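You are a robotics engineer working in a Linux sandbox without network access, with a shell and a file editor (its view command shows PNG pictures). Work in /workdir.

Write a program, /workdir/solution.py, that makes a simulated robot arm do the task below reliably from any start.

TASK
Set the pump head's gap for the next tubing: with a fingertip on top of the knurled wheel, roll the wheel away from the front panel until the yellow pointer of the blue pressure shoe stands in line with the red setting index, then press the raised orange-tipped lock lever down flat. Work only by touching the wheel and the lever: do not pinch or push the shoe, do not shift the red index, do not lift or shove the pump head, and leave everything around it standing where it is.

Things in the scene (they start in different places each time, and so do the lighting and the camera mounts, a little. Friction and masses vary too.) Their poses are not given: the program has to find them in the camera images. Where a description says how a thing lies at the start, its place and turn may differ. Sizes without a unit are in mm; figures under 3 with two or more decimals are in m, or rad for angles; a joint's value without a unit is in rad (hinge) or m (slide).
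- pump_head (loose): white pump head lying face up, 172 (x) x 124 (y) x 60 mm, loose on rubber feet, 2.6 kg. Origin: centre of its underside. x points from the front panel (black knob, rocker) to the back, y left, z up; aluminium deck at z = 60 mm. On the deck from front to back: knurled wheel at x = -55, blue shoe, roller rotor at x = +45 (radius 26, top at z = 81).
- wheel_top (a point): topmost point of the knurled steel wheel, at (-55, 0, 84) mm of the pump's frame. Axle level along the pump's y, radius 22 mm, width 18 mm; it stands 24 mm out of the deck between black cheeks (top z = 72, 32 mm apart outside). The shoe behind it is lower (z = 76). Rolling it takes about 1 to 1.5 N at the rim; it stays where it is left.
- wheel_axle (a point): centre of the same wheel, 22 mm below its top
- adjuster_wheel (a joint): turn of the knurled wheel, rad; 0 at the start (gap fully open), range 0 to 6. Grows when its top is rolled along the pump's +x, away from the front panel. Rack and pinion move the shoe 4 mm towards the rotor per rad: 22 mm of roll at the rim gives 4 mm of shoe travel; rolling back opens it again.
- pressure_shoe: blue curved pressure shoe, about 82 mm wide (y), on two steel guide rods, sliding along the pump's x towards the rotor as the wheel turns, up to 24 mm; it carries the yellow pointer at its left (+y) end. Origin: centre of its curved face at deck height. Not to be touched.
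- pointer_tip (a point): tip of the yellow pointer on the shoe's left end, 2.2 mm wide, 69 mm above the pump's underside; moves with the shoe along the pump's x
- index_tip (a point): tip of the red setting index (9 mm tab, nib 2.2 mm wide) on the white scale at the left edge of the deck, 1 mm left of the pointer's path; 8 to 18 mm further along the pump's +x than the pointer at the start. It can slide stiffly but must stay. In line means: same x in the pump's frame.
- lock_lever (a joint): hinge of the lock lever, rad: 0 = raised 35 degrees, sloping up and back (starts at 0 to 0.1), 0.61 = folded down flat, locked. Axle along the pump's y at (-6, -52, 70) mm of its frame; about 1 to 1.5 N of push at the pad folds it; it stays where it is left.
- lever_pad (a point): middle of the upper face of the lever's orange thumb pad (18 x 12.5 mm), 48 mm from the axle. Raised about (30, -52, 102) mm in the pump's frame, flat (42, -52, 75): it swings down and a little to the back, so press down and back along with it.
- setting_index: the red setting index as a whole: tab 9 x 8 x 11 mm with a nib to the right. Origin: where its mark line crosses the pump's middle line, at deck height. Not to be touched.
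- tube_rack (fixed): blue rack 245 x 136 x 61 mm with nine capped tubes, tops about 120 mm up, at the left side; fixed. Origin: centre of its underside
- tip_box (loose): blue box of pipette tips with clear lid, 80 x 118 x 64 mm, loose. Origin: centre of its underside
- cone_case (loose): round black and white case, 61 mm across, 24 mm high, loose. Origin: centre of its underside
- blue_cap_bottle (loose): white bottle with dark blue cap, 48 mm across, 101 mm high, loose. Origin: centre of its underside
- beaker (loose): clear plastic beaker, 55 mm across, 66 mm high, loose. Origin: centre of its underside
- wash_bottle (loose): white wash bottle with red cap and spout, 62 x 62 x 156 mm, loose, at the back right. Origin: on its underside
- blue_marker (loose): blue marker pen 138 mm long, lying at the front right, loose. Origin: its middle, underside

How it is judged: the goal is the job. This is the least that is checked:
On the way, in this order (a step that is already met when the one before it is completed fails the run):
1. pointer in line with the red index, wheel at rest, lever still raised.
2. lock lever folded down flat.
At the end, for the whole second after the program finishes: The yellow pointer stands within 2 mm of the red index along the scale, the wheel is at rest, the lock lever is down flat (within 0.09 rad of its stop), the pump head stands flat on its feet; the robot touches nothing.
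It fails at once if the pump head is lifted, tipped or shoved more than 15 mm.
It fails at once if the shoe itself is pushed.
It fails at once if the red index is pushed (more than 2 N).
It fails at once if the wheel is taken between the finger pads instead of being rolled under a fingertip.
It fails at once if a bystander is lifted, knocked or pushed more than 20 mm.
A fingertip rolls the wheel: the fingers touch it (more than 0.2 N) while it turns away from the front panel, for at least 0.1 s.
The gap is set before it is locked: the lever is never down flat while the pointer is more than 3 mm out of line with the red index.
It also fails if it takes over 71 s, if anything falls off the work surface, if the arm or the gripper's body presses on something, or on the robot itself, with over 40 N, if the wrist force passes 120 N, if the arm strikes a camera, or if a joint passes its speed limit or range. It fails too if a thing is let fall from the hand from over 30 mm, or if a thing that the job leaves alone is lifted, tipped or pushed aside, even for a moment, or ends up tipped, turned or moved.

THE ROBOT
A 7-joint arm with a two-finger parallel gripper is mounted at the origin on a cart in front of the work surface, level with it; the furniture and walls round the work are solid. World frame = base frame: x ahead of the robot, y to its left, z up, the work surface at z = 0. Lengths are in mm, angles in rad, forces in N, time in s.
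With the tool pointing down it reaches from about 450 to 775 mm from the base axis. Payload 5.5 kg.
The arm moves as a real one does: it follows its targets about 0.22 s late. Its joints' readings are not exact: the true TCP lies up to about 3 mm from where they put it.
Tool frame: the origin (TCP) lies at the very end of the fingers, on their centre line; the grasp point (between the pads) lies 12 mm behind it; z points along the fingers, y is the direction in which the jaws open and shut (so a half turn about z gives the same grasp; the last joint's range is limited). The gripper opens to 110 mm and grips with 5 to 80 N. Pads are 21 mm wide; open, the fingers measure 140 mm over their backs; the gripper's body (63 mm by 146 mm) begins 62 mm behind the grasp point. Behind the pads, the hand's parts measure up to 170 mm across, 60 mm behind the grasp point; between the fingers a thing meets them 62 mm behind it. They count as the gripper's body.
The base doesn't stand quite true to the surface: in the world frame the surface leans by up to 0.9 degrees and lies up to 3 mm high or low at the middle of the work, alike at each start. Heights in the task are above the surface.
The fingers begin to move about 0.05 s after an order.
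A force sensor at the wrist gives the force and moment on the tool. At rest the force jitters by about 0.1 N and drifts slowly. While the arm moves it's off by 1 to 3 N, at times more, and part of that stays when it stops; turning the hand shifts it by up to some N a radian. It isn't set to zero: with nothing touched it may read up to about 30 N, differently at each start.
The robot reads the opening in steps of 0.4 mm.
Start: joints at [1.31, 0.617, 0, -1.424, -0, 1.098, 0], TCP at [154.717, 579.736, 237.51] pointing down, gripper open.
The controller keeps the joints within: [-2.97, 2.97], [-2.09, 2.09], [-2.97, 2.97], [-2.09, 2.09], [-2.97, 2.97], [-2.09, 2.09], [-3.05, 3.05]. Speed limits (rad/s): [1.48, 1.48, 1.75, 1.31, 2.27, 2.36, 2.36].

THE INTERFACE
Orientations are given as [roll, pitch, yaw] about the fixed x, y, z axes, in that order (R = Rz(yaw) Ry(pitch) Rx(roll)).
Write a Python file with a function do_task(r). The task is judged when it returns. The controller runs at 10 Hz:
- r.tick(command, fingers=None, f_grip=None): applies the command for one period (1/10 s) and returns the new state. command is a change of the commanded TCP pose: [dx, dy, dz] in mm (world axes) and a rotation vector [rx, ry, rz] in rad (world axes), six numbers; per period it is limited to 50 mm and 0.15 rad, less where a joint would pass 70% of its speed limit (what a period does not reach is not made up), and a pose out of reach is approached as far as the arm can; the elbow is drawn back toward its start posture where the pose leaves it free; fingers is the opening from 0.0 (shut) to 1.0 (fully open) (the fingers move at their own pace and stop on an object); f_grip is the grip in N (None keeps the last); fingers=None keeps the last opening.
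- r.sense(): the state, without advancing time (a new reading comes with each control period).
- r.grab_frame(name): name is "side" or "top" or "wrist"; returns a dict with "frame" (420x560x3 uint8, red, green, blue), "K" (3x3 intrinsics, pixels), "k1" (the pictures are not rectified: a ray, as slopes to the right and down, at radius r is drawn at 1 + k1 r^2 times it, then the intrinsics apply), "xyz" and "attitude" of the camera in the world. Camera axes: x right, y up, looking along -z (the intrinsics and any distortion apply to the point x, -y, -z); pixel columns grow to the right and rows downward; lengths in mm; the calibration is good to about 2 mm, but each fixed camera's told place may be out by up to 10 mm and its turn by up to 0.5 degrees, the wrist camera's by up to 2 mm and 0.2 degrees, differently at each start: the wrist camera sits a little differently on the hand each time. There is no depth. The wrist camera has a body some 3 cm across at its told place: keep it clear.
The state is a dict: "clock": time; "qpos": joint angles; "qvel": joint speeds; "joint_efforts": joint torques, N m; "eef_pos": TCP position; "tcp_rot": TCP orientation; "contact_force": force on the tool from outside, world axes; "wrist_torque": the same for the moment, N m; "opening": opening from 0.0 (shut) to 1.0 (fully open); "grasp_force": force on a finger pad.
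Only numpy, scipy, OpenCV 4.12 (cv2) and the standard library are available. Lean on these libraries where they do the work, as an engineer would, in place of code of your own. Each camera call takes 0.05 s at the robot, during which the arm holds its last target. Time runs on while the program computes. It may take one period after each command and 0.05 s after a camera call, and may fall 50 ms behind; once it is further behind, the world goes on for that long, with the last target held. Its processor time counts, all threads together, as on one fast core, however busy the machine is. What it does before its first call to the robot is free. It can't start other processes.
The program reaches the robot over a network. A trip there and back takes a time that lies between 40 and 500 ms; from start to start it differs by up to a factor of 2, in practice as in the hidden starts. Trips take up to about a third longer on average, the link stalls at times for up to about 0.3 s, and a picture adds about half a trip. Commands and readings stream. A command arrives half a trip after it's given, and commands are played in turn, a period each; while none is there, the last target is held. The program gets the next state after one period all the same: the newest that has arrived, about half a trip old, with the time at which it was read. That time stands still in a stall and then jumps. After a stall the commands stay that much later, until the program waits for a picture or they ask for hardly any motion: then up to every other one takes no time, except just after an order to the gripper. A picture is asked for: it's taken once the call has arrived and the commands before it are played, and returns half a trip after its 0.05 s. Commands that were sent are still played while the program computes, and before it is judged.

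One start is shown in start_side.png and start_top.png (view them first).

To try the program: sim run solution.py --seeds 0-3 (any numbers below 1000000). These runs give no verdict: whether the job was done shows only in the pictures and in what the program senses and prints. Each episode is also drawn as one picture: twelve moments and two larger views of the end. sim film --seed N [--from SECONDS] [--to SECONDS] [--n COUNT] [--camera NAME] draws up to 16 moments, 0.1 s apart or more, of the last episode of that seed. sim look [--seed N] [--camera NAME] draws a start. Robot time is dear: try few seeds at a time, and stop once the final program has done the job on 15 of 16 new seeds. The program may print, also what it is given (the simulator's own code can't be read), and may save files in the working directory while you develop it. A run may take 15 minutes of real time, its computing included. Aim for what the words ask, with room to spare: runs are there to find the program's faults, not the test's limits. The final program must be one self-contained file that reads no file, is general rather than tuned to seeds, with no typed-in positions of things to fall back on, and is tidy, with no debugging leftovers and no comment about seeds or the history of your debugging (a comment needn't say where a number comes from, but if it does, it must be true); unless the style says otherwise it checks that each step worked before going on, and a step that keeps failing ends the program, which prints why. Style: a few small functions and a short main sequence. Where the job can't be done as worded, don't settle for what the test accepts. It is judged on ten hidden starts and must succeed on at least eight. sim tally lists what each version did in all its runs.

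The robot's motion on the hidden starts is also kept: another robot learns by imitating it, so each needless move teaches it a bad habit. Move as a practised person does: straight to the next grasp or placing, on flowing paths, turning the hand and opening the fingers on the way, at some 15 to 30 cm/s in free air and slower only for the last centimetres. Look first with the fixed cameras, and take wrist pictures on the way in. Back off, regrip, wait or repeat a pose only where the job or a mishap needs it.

View /workdir/start_side.png

View /workdir/start_top.png

```bash
cd /workdir; ls -la; sim --help; sim run --help; sim look --help; sim film --help; nproc; python3 -c "import matplotlib, PIL"
```

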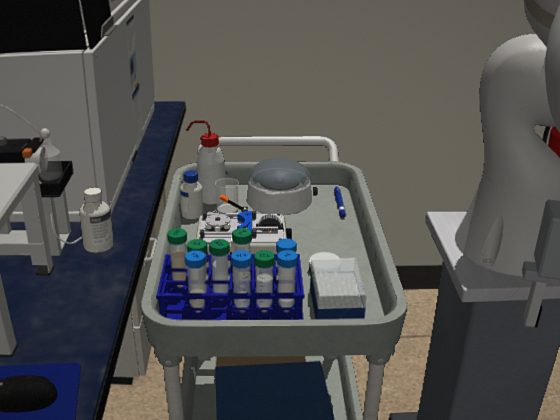

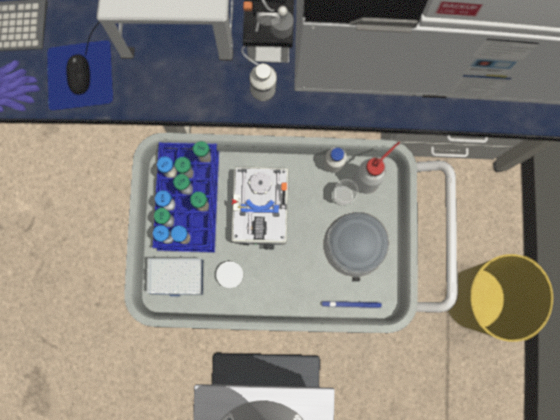

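```text
total 684
drwxr-xr-x  3 agent agent   4096 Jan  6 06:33 .
drwxr-xr-x 23 root  root    4096 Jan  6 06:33 ..
drwxr-xr-x  2 agent agent   4096 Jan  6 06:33 pics
-rw-r--r--  1 agent agent 303838 Jan  1  1970 start_side.png
-rw-r--r--  1 agent agent 379770 Jan  1  1970 start_top.png
usage: sim [-h] {run,look,film,tally} ...

positional arguments:
  {run,look,film,tally}

options:
  -h, --help            show this help message and exit
usage: sim run [-h] [--seeds SEEDS] [--film] program

positional arguments:
  program

options:
  -h, --help     show this help message and exit
  --seeds SEEDS
  --film
usage: sim look [-h] [--seed SEED] [--camera CAMERA]

options:
  -h, --help       show this help message and exit
  --seed SEED
  --camera CAMERA
usage: sim film [-h] [--seed SEED] [--from START] [--to STOP] [--n N]
                [--camera CAMERA]

options:
  -h, --help       show this help message and exit
  --seed SEED
  --from START
  --to STOP
  --n N
  --camera CAMERA
4
Traceback (most recent call last):
  File "<string>", line 1, in <module>
    import matplotlib, PIL
ModuleNotFoundError: No module named 'matplotlib'
```

```bash
cd /workdir; mkdir -p d; cat > p0.py <<'E'
import numpy as np, cv2, pickle, time, os, glob
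def do_task(r):
    s=r.sense(); print(s)
    out={}
    for n in ("top","side","wrist"):
        f=r.grab_frame(n); out[n]=f; print(n,{k:v for k,v in f.items() if k!='frame'}, r.sense()['clock'])
    k=len(glob.glob('/workdir/d/s*.pkl'))
    pickle.dump(out,open(f'/workdir/d/s{k}_{os.getpid()}.pkl','wb'))
E
sim run p0.py --seeds 0-1; ls d pics; sim look --seed 2 --camera top; sim look --seed 2 --camera wrist; python3 -c "import cv2,scipy;print(cv2.__version__)"
```

```text
seed 0: ran (1.88 s)
  peaks (forces smoothed over 0.04 s; joint_speed as a share of its limit): {'wrist_N': 0.06, 'joint_speed': 0.0}
  printed:
    {'clock': 0.0, 'qpos': array([ 1.30999713e+00,  6.17298616e-01,  5.53276929e-06, -1.42439842e+00,
           -5.69694163e-08,  1.09829161e+00,  5.51619076e-06]), 'qvel': array([-0.00316543, -0.00121799, -0.00267955,  0.00013973,  0.00133373,
            0.00446422,  0.00038682]), 'joint_efforts': array([-6.24663826e-01, -6.07326432e+01, -8.37622384e-01,  2.45312979e+01,
           -6.85657886e-01,  3.38017042e-02,  3.99861219e-02]), 'eef_pos': array([154.71623477, 579.73953888, 237.51164035]), 'tcp_rot': array([ 3.14158949e+00,  1.60400506e-03, -1.83159651e+00]), 'contact_force': array([  5.73678699,  11.15448436, -18.69195013]), 'wrist_torque': array([ 0.470642  , -0.03754677,  0.12036998]), 'grasp_force': 0.0, 'opening': 0.9984615384615384}
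    top {'K': array([[601.02344806,   0.        , 285.53813133],
           [  0.        , 601.02344806, 213.60776304],
           [  0.        ,   0.        ,   1.        ]]), 'k1': -0.16497391938018793, 'xyz': array([ 349.82048444,  -16.90045802, 1389.83650857]), 'attitude': array([ 0.13616735,  0.0109113 , -1.57103898])} 0.1417
    side {'K': array([[677.08649446,   0.        , 259.49129505],
           [  0.        , 677.08649446, 206.35202664],
           [  0.        ,   0.        ,   1.        ]]), 'k1': -0.23993344139061254, 'xyz': array([ 534.94489548, 1164.10847664,  668.8898512 ]), 'attitude': array([1.11426260e+00, 2.35868233e-03, 3.11787033e+00])} 0.3333
    wrist {'K': array([[336.80352491,   0.        , 279.46164739],
           [  0.        , 336.80352491, 211.16799262],
           [  0.        ,   0.        ,   1.        ]]), 'k1': -0.0753752046882064, 'xyz': array([153.57752326, 652.82953256, 375.43148837]), 'attitude': array([-0.27723367,  0.00204276, -0.2616903 ])} 0.5333
seed 1: ran (2.03 s)
  peaks (forces smoothed over 0.04 s; joint_speed as a share of its limit): {'wrist_N': 0.06, 'joint_speed': 0.0}
  printed:
    {'clock': 0.0, 'qpos': array([ 1.31000063e+00,  6.17301826e-01,  6.47849836e-07, -1.42440191e+00,
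            9.32519140e-07,  1.09830087e+00, -1.40728350e-06]), 'qvel': array([-2.71022783e-03, -6.19403783e-05,  3.25943153e-03,  2.83267572e-03,
            1.72448122e-03,  2.10137156e-03,  1.27864573e-03]), 'joint_efforts': array([-6.18837701e-01, -6.06892913e+01, -8.16781541e-01,  2.45829035e+01,
           -6.47040555e-01,  5.04518746e-02,  3.93073476e-02]), 'eef_pos': array([154.71541001, 579.73495553, 237.50846556]), 'tcp_rot': array([ 3.14159145e+00,  1.58804332e-03, -1.83159051e+00]), 'contact_force': array([  1.69655554, -10.54236242,  -4.81750247]), 'wrist_torque': array([ 0.01697377, -0.05760463,  0.1177333 ]), 'grasp_force': 0.0, 'opening': 0.9984615384615384}
    top {'K': array([[601.02344806,   0.        , 285.53813133],
           [  0.        , 601.02344806, 213.60776304],
           [  0.        ,   0.        ,   1.        ]]), 'k1': -0.16497391938018793, 'xyz': array([ 344.59828781,  -25.98368709, 1382.09586806]), 'attitude': array([ 0.11174605,  0.01079808, -1.58987038])} 0.1833
    side {'K': array([[677.08649446,   0.        , 259.49129505],
           [  0.        , 677.08649446, 206.35202664],
           [  0.        ,   0.        ,   1.        ]]), 'k1': -0.23993344139061254, 'xyz': array([ 552.79643187, 1168.38501588,  692.51066566]), 'attitude': array([ 1.09828146e+00, -1.11847457e-03,  3.10108369e+00])} 0.4167
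    wrist {'K': array([[336.80352491,   0.        , 279.46164739],
           [  0.        , 336.80352491, 211.16799262],
           [  0.        ,   0.        ,   1.        ]]), 'k1': -0.0753752046882064, 'xyz': array([153.57813982, 652.8292322 , 375.43044123]), 'attitude': array([-0.27723367,  0.00204282, -0.26169032])} 0.6667
2 run
d:
s0_863.pkl
s1_862.pkl

pics:
picture: /workdir/pics/look_1.png
picture: /workdir/pics/look_2.png
4.12.0
```

View /workdir/pics/look_1.png

View /workdir/pics/look_2.png

```bash
cd /workdir; for s in 3 4 5 6 7 8 9 10 11 12 13 14; do sim look --seed $s --camera top; done; python3 -c "
import cv2,glob
print(cv2.imread('pics/look_3.png').shape)
ims=[cv2.resize(cv2.imread(f'pics/look_{i}.png')[120:320,130:400],None,fx=1.8,fy=1.8,interpolation=cv2.INTER_CUBIC) for i in range(3,15)]
import numpy as np
cv2.imwrite('d/m.png',np.vstack([np.hstack(ims[i*4:i*4+4]) for i in range(3)]))"
```

View /workdir/d/m.png

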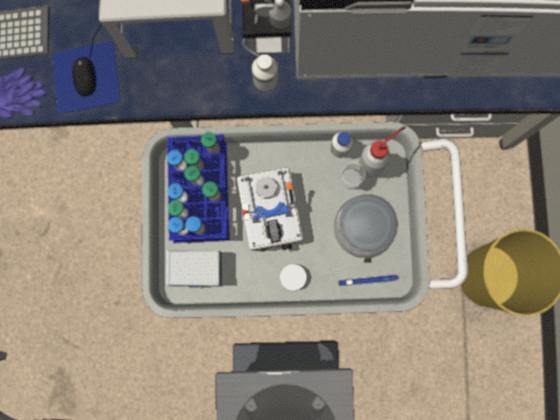

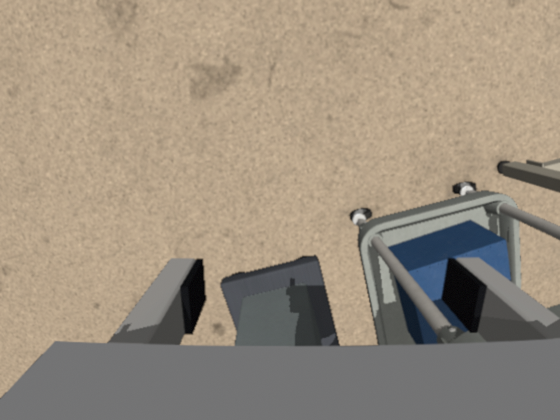

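```text
picture: /workdir/pics/look_3.png
picture: /workdir/pics/look_4.png
picture: /workdir/pics/look_5.png
picture: /workdir/pics/look_6.png
picture: /workdir/pics/look_7.png
picture: /workdir/pics/look_8.png
picture: /workdir/pics/look_9.png
picture: /workdir/pics/look_10.png
picture: /workdir/pics/look_11.png
picture: /workdir/pics/look_12.png
picture: /workdir/pics/look_13.png
picture: /workdir/pics/look_14.png
(420, 560, 3)
```

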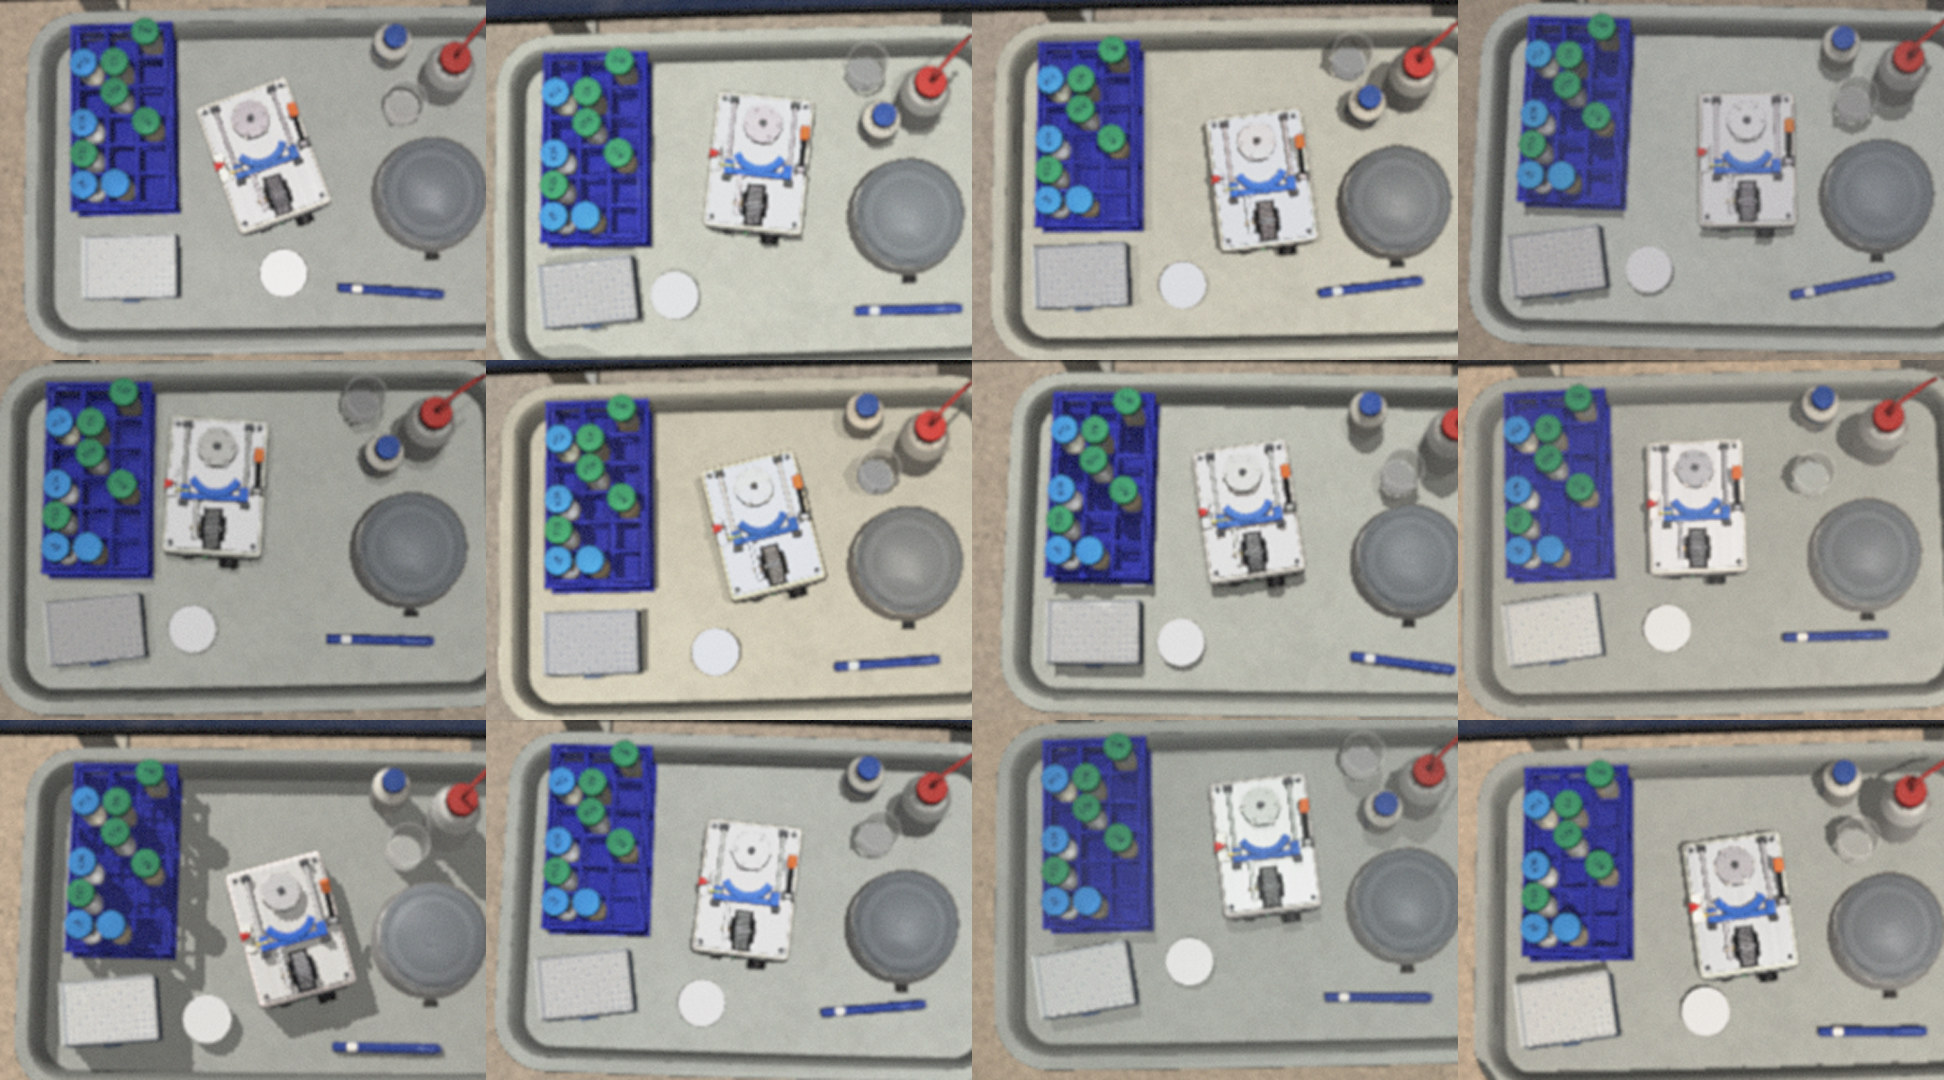

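```bash
cd /workdir; cat > lib.py <<'E'
import numpy as np, cv2, pickle, os, glob
from scipy.spatial.transform import Rotation as Rot
def camR(f): return Rot.from_euler('xyz',f['attitude']).as_matrix()@np.diag([1,-1,-1.])
def project(f,P):
    q=(np.asarray(P,float)-f['xyz'])@camR(f); s=q[...,:2]/q[...,2:]
    s=s*(1+f['k1']*(s**2).sum(-1,keepdims=True))
    return s*f['K'][0,0]+f['K'][:2,2]
def back(f,uv,z):
    s=cv2.undistortPoints(np.array(uv,float).reshape(-1,1,2),f['K'],np.array([f['k1'],0,0,0])).reshape(-1,2)
    d=np.c_[s,np.ones(len(s))]@camR(f).T
    return (f['xyz']+d*((z-f['xyz'][2])/d[:,2:])).squeeze()
def blobs(m,amin):
    n,l,st,c=cv2.connectedComponentsWithStats(m.astype(np.uint8))
    return [(c[i],st[i,4]) for i in range(1,n) if st[i,4]>=amin]
def coarse(f):
    h,s,v=cv2.split(cv2.cvtColor(f['frame'],cv2.COLOR_RGB2HSV))
    O=[back(f,c,102) for c,a in blobs((h>5)&(h<18)&(s>140)&(v>120),8)]
    Rr=[back(f,c,70) for c,a in blobs(((h<5)|(h>172))&(s>110)&(v>100),3)]
    for o in O:
        for q in Rr:
            d=np.linalg.norm((o-q)[:2])
            if 100<d<135 and 400<o[0]<800 and abs(o[1])<200 and q[1]>o[1]:
                a=np.arctan2(*(o-q)[1::-1])-np.arctan2(-52-58,30+5)
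                return o[:2]-Rot.from_euler('z',a).apply([30,-52,0])[:2],a
class Arm:
    def __init__(s,r):
        s.r=r; s.s=r.sense(); s.p=s.s['eef_pos'].copy(); s.R=Rot.from_euler('xyz',s.s['tcp_rot']); s.log=[]
    def step(s,p,R=None,**k):
        R=s.R if R is None else R
        s.s=s.r.tick(np.r_[p-s.p,(R*s.R.inv()).as_rotvec()],**k); s.p=np.array(p,float); s.R=R
        s.log.append((s.p.copy(),s.s))
    def move(s,p,R=None,v=250,polar=False,**k):
        R=s.R if R is None else R
        p0,R0=s.p.copy(),s.R; w=(R*R0.inv()).as_rotvec()
        n=int(max(2,np.ceil(1.5*np.linalg.norm(p-p0)/v*10),np.ceil(1.5*np.linalg.norm(w)/.09)))
        for i in range(1,n+1):
            u=i/n;u=u*u*(3-2*u); q=p0+(p-p0)*u
            if polar: q[:2]*=((1-u)*np.hypot(*p0[:2])+u*np.hypot(*p[:2]))/np.hypot(*q[:2])
            s.step(q,Rot.from_rotvec(w*u)*R0,**k)
    def hold(s,n,**k):
        for i in range(n): s.step(s.p,**k)
def down(a): return Rot.from_euler('xyz',[np.pi,0,np.pi+a])
E
cat > p1.py <<'E'
def do_task(r):
    A=Arm(r); fr=[]
    f=r.grab_frame('top'); fr.append((f,A.s)); xy,a=coarse(f); print(xy,a)
    W=lambda p: np.r_[xy,0]+Rot.from_euler('z',a).apply(p)
    A.move(W([-55,0,200]),down(a),polar=True,fingers=0.)
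    for p,g in (([-55,0,200],0),([-55,0,140],0),([-55,0,100],0),([-55,10,100],.2)):
        A.move(W(p),fingers=g);A.hold(6); fr.append((r.grab_frame('wrist'),r.sense())); print(A.p,r.sense()['eef_pos'],r.sense()['qpos'])
    fr.append((r.grab_frame('side'),A.s))
    pickle.dump((fr,A.log),open(f'/workdir/d/a_{xy[0]:.0f}_{xy[1]:.0f}.pkl','wb'))
E
cat lib.py p1.py > t.py; sim run t.py --seeds 0,3,11; ls d
python3 -c "
import cv2,glob,pickle,numpy as np
for i,n in enumerate(sorted(glob.glob('d/a_*'))):
    fr,_=pickle.load(open(n,'rb'))
    ims=[cv2.resize(f['frame'][...,::-1],None,fx=1.6,fy=1.6,interpolation=cv2.INTER_CUBIC) for f,s in fr[1:5]]
    cv2.imwrite(f'd/m{i}.png',np.vstack([np.hstack(ims[:2]),np.hstack(ims[2:])]))"
```

View /workdir/d/m0.png

```text
seed 0: ran (10.18 s)
  peaks (forces smoothed over 0.04 s; joint_speed as a share of its limit): {'wrist_N': 1.91, 'joint_speed': 0.32}
  printed:
    [573.65848147  -7.24345064] 0.07580961202516456
    [518.81645097 -11.40898667 200.        ] [518.81097881 -11.41303166 199.99130906] [ 0.10828495  0.5082325  -0.17142082 -1.72571728  0.10479576  0.91658548
     -0.18155636]
    [518.81645097 -11.40898667 140.        ] [518.81482859 -11.41703844 140.04049417] [ 0.06132413  0.60124985 -0.11014835 -1.75957972  0.08802216  0.78556317
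     -0.16774382]
    [518.81645097 -11.40898667 100.        ] [518.81356973 -11.41510864 100.04786948] [ 0.03451978  0.67149387 -0.07483254 -1.77014943  0.07203166  0.70262082
     -0.15493069]
    [518.05908078  -1.43770839 100.        ] [518.05983175  -1.45468166  99.99729517] [ 0.03996624  0.66964331 -0.05656317 -1.77293145  0.05446024  0.70054116
     -0.12187235]
seed 3: ran (10.02 s)
  peaks (forces smoothed over 0.04 s; joint_speed as a share of its limit): {'wrist_N': 1.85, 'joint_speed': 0.33}
  printed:
    [535.01332845   6.92668879] 0.28514783426714263
    [482.23422419  -8.54477376 200.        ] [482.23372335  -8.54560744 199.99578529] [ 0.1301354   0.43917625 -0.18519153 -1.83740496  0.1022465   0.87420264
     -0.38872007]
    [482.23422419  -8.54477376 140.        ] [482.23542376  -8.54602801 140.04387403] [ 0.08319042  0.54013808 -0.12754485 -1.87216626  0.09766456  0.73526788
     -0.38405183]
    [482.23422419  -8.54477376 100.        ] [482.23661615  -8.55294962 100.02199427] [ 0.0542395   0.6159261  -0.09123506 -1.8830531   0.08748081  0.64641794
     -0.37534302]
    [479.421231     1.05142701 100.        ] [479.42643641   1.03110173  99.99944806] [ 0.06368385  0.61111864 -0.07774335 -1.89174309  0.0745265   0.64148656
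     -0.34493735]
seed 11: ran (9.97 s)
  peaks (forces smoothed over 0.04 s; joint_speed as a share of its limit): {'wrist_N': 1.88, 'joint_speed': 0.35}
  printed:
    [482.55820836 -22.93421443] 0.22710562947250823
    [428.97048916 -35.3179276  200.        ] [428.96968544 -35.31080311 200.00083479] [ 0.2012058   0.35148054 -0.33516239 -1.98714589  0.15449852  0.82703933
     -0.447014  ]
    [428.97048916 -35.3179276  140.        ] [428.96646807 -35.31785366 140.0548335 ] [ 0.15994952  0.46701179 -0.29100833 -2.02393943  0.20734003  0.67825047
     -0.49086238]
    [428.97048916 -35.3179276  100.        ] [428.97286359 -35.31935346 100.05069545] [ 0.11894257  0.55061902 -0.24279221 -2.03550309  0.23122053  0.58095305
     -0.51053134]
    [426.71890495 -25.57470593 100.        ] [426.72564201 -25.58840607 100.00281923] [ 0.14172621  0.54647521 -0.2428102  -2.04390906  0.23125712  0.57658429
     -0.48881516]
seed 0 drawn, picture: /workdir/pics/film_5_0.png
seed 3 drawn, picture: /workdir/pics/film_5_3.png
seed 11 drawn, picture: /workdir/pics/film_5_11.png
3 run
a_483_-23.pkl
a_535_7.pkl
a_574_-7.pkl
m.png
s0_863.pkl
s1_862.pkl
```

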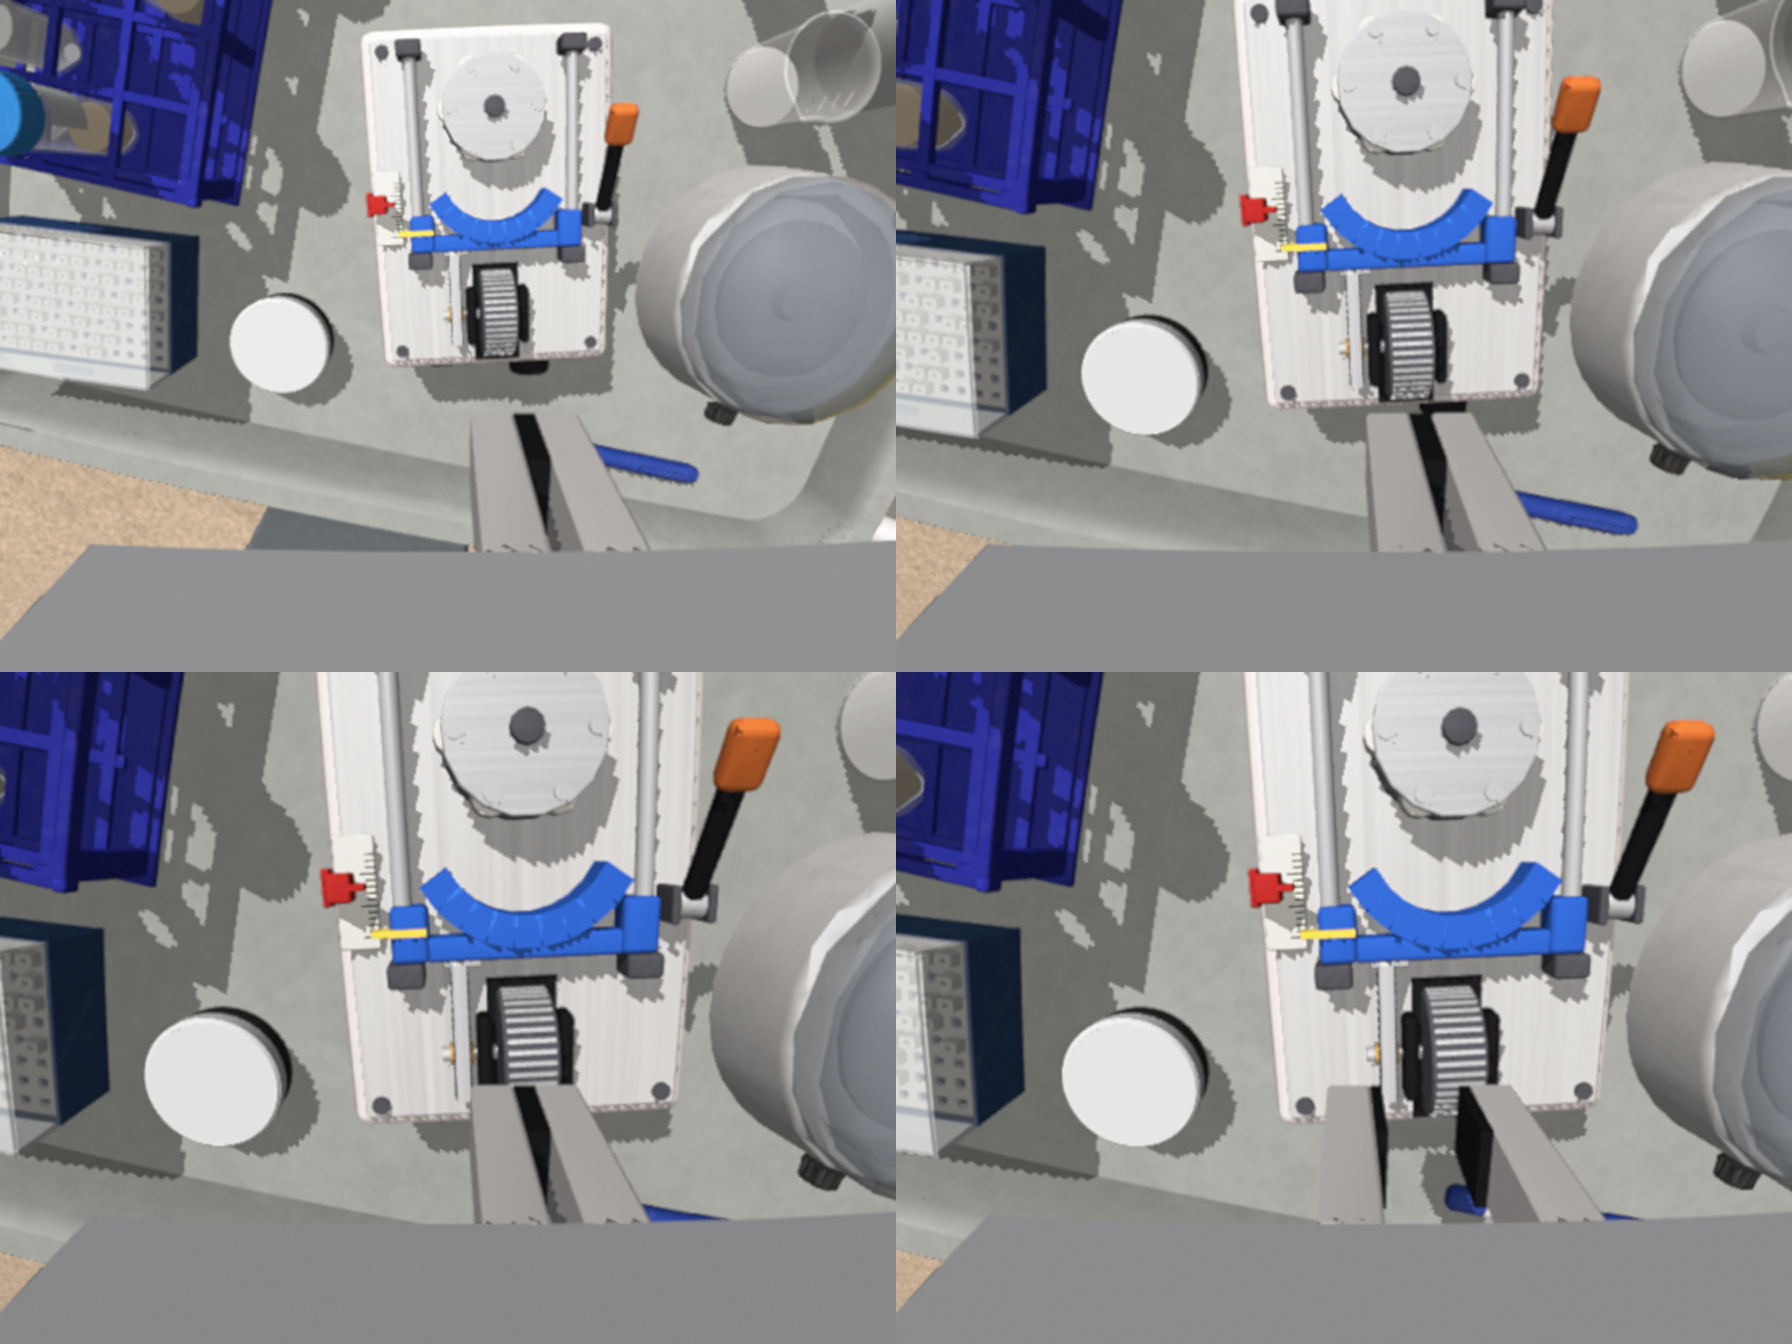

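```bash
cd /workdir; cat > an1.py <<'E'
from lib import *
rows=[]
for n in sorted(glob.glob('d/a_*')):
    fr,_=pickle.load(open(n,'rb'))
    xy,a=coarse(fr[0][0]); Rz=Rot.from_euler('z',a)
    X,Y=np.meshgrid(np.arange(100,-100,-1/3),np.arange(75,-75,-1/3),indexing='ij')
    ims=[]
    for f,s in fr[0:4]:
        P=Rz.apply(np.c_[X.ravel(),Y.ravel(),np.full(X.size,61)])+np.r_[xy,0]
        uv=project(f,P).reshape(*X.shape,2).astype(np.float32)
        ims.append(cv2.remap(f['frame'],uv,None,cv2.INTER_CUBIC)[...,::-1])
        R=Rot.from_euler('xyz',s['tcp_rot']); print(R.inv().apply(f['xyz']-s['eef_pos']), (R.inv()*Rot.from_matrix(camR(f))).as_euler('xyz'))
    rows.append(np.hstack(ims))
cv2.imwrite('d/m.png',np.vstack(rows))
E
python3 an1.py
```

View /workdir/d/m.png

View /workdir/pics/film_5_0.png

```text
[  544.60224381  -318.982216   -1145.11350668] [ 0.152687   -0.01041203 -0.27158978]
[ -70.55162372   19.94554277 -137.80849621] [-0.27881957 -0.00203828 -1.56989402]
[ -70.55284881   19.94532809 -137.87520736] [-0.27882561 -0.00205265 -1.56988438]
[ -70.54695521   19.94529505 -137.86947328] [-0.2788443  -0.00205253 -1.56988277]
[  542.80807341  -346.79741281 -1172.71018395] [ 0.11865195 -0.01303366 -0.248471  ]
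[ -70.5489656    19.9492234  -137.81007475] [-0.27882429 -0.00204053 -1.56989809]
[ -70.54643867   19.9472129  -137.88090858] [-0.27884743 -0.00203838 -1.56989072]
[ -70.5477742    19.95224574 -137.83895067] [-0.27883898 -0.00204748 -1.56990165]
[  524.30661808  -342.34881712 -1153.16842383] [ 0.13575716 -0.00936062 -0.26055337]
[ -70.54965328   19.94937012 -137.81024154] [-0.27882553 -0.00204279 -1.56989797]
[ -70.5462686    19.94990365 -137.89222905] [-0.27884597 -0.00204106 -1.56990533]
[ -70.54667889   19.94889821 -137.876691  ] [-0.27884112 -0.00203841 -1.56990172]
```

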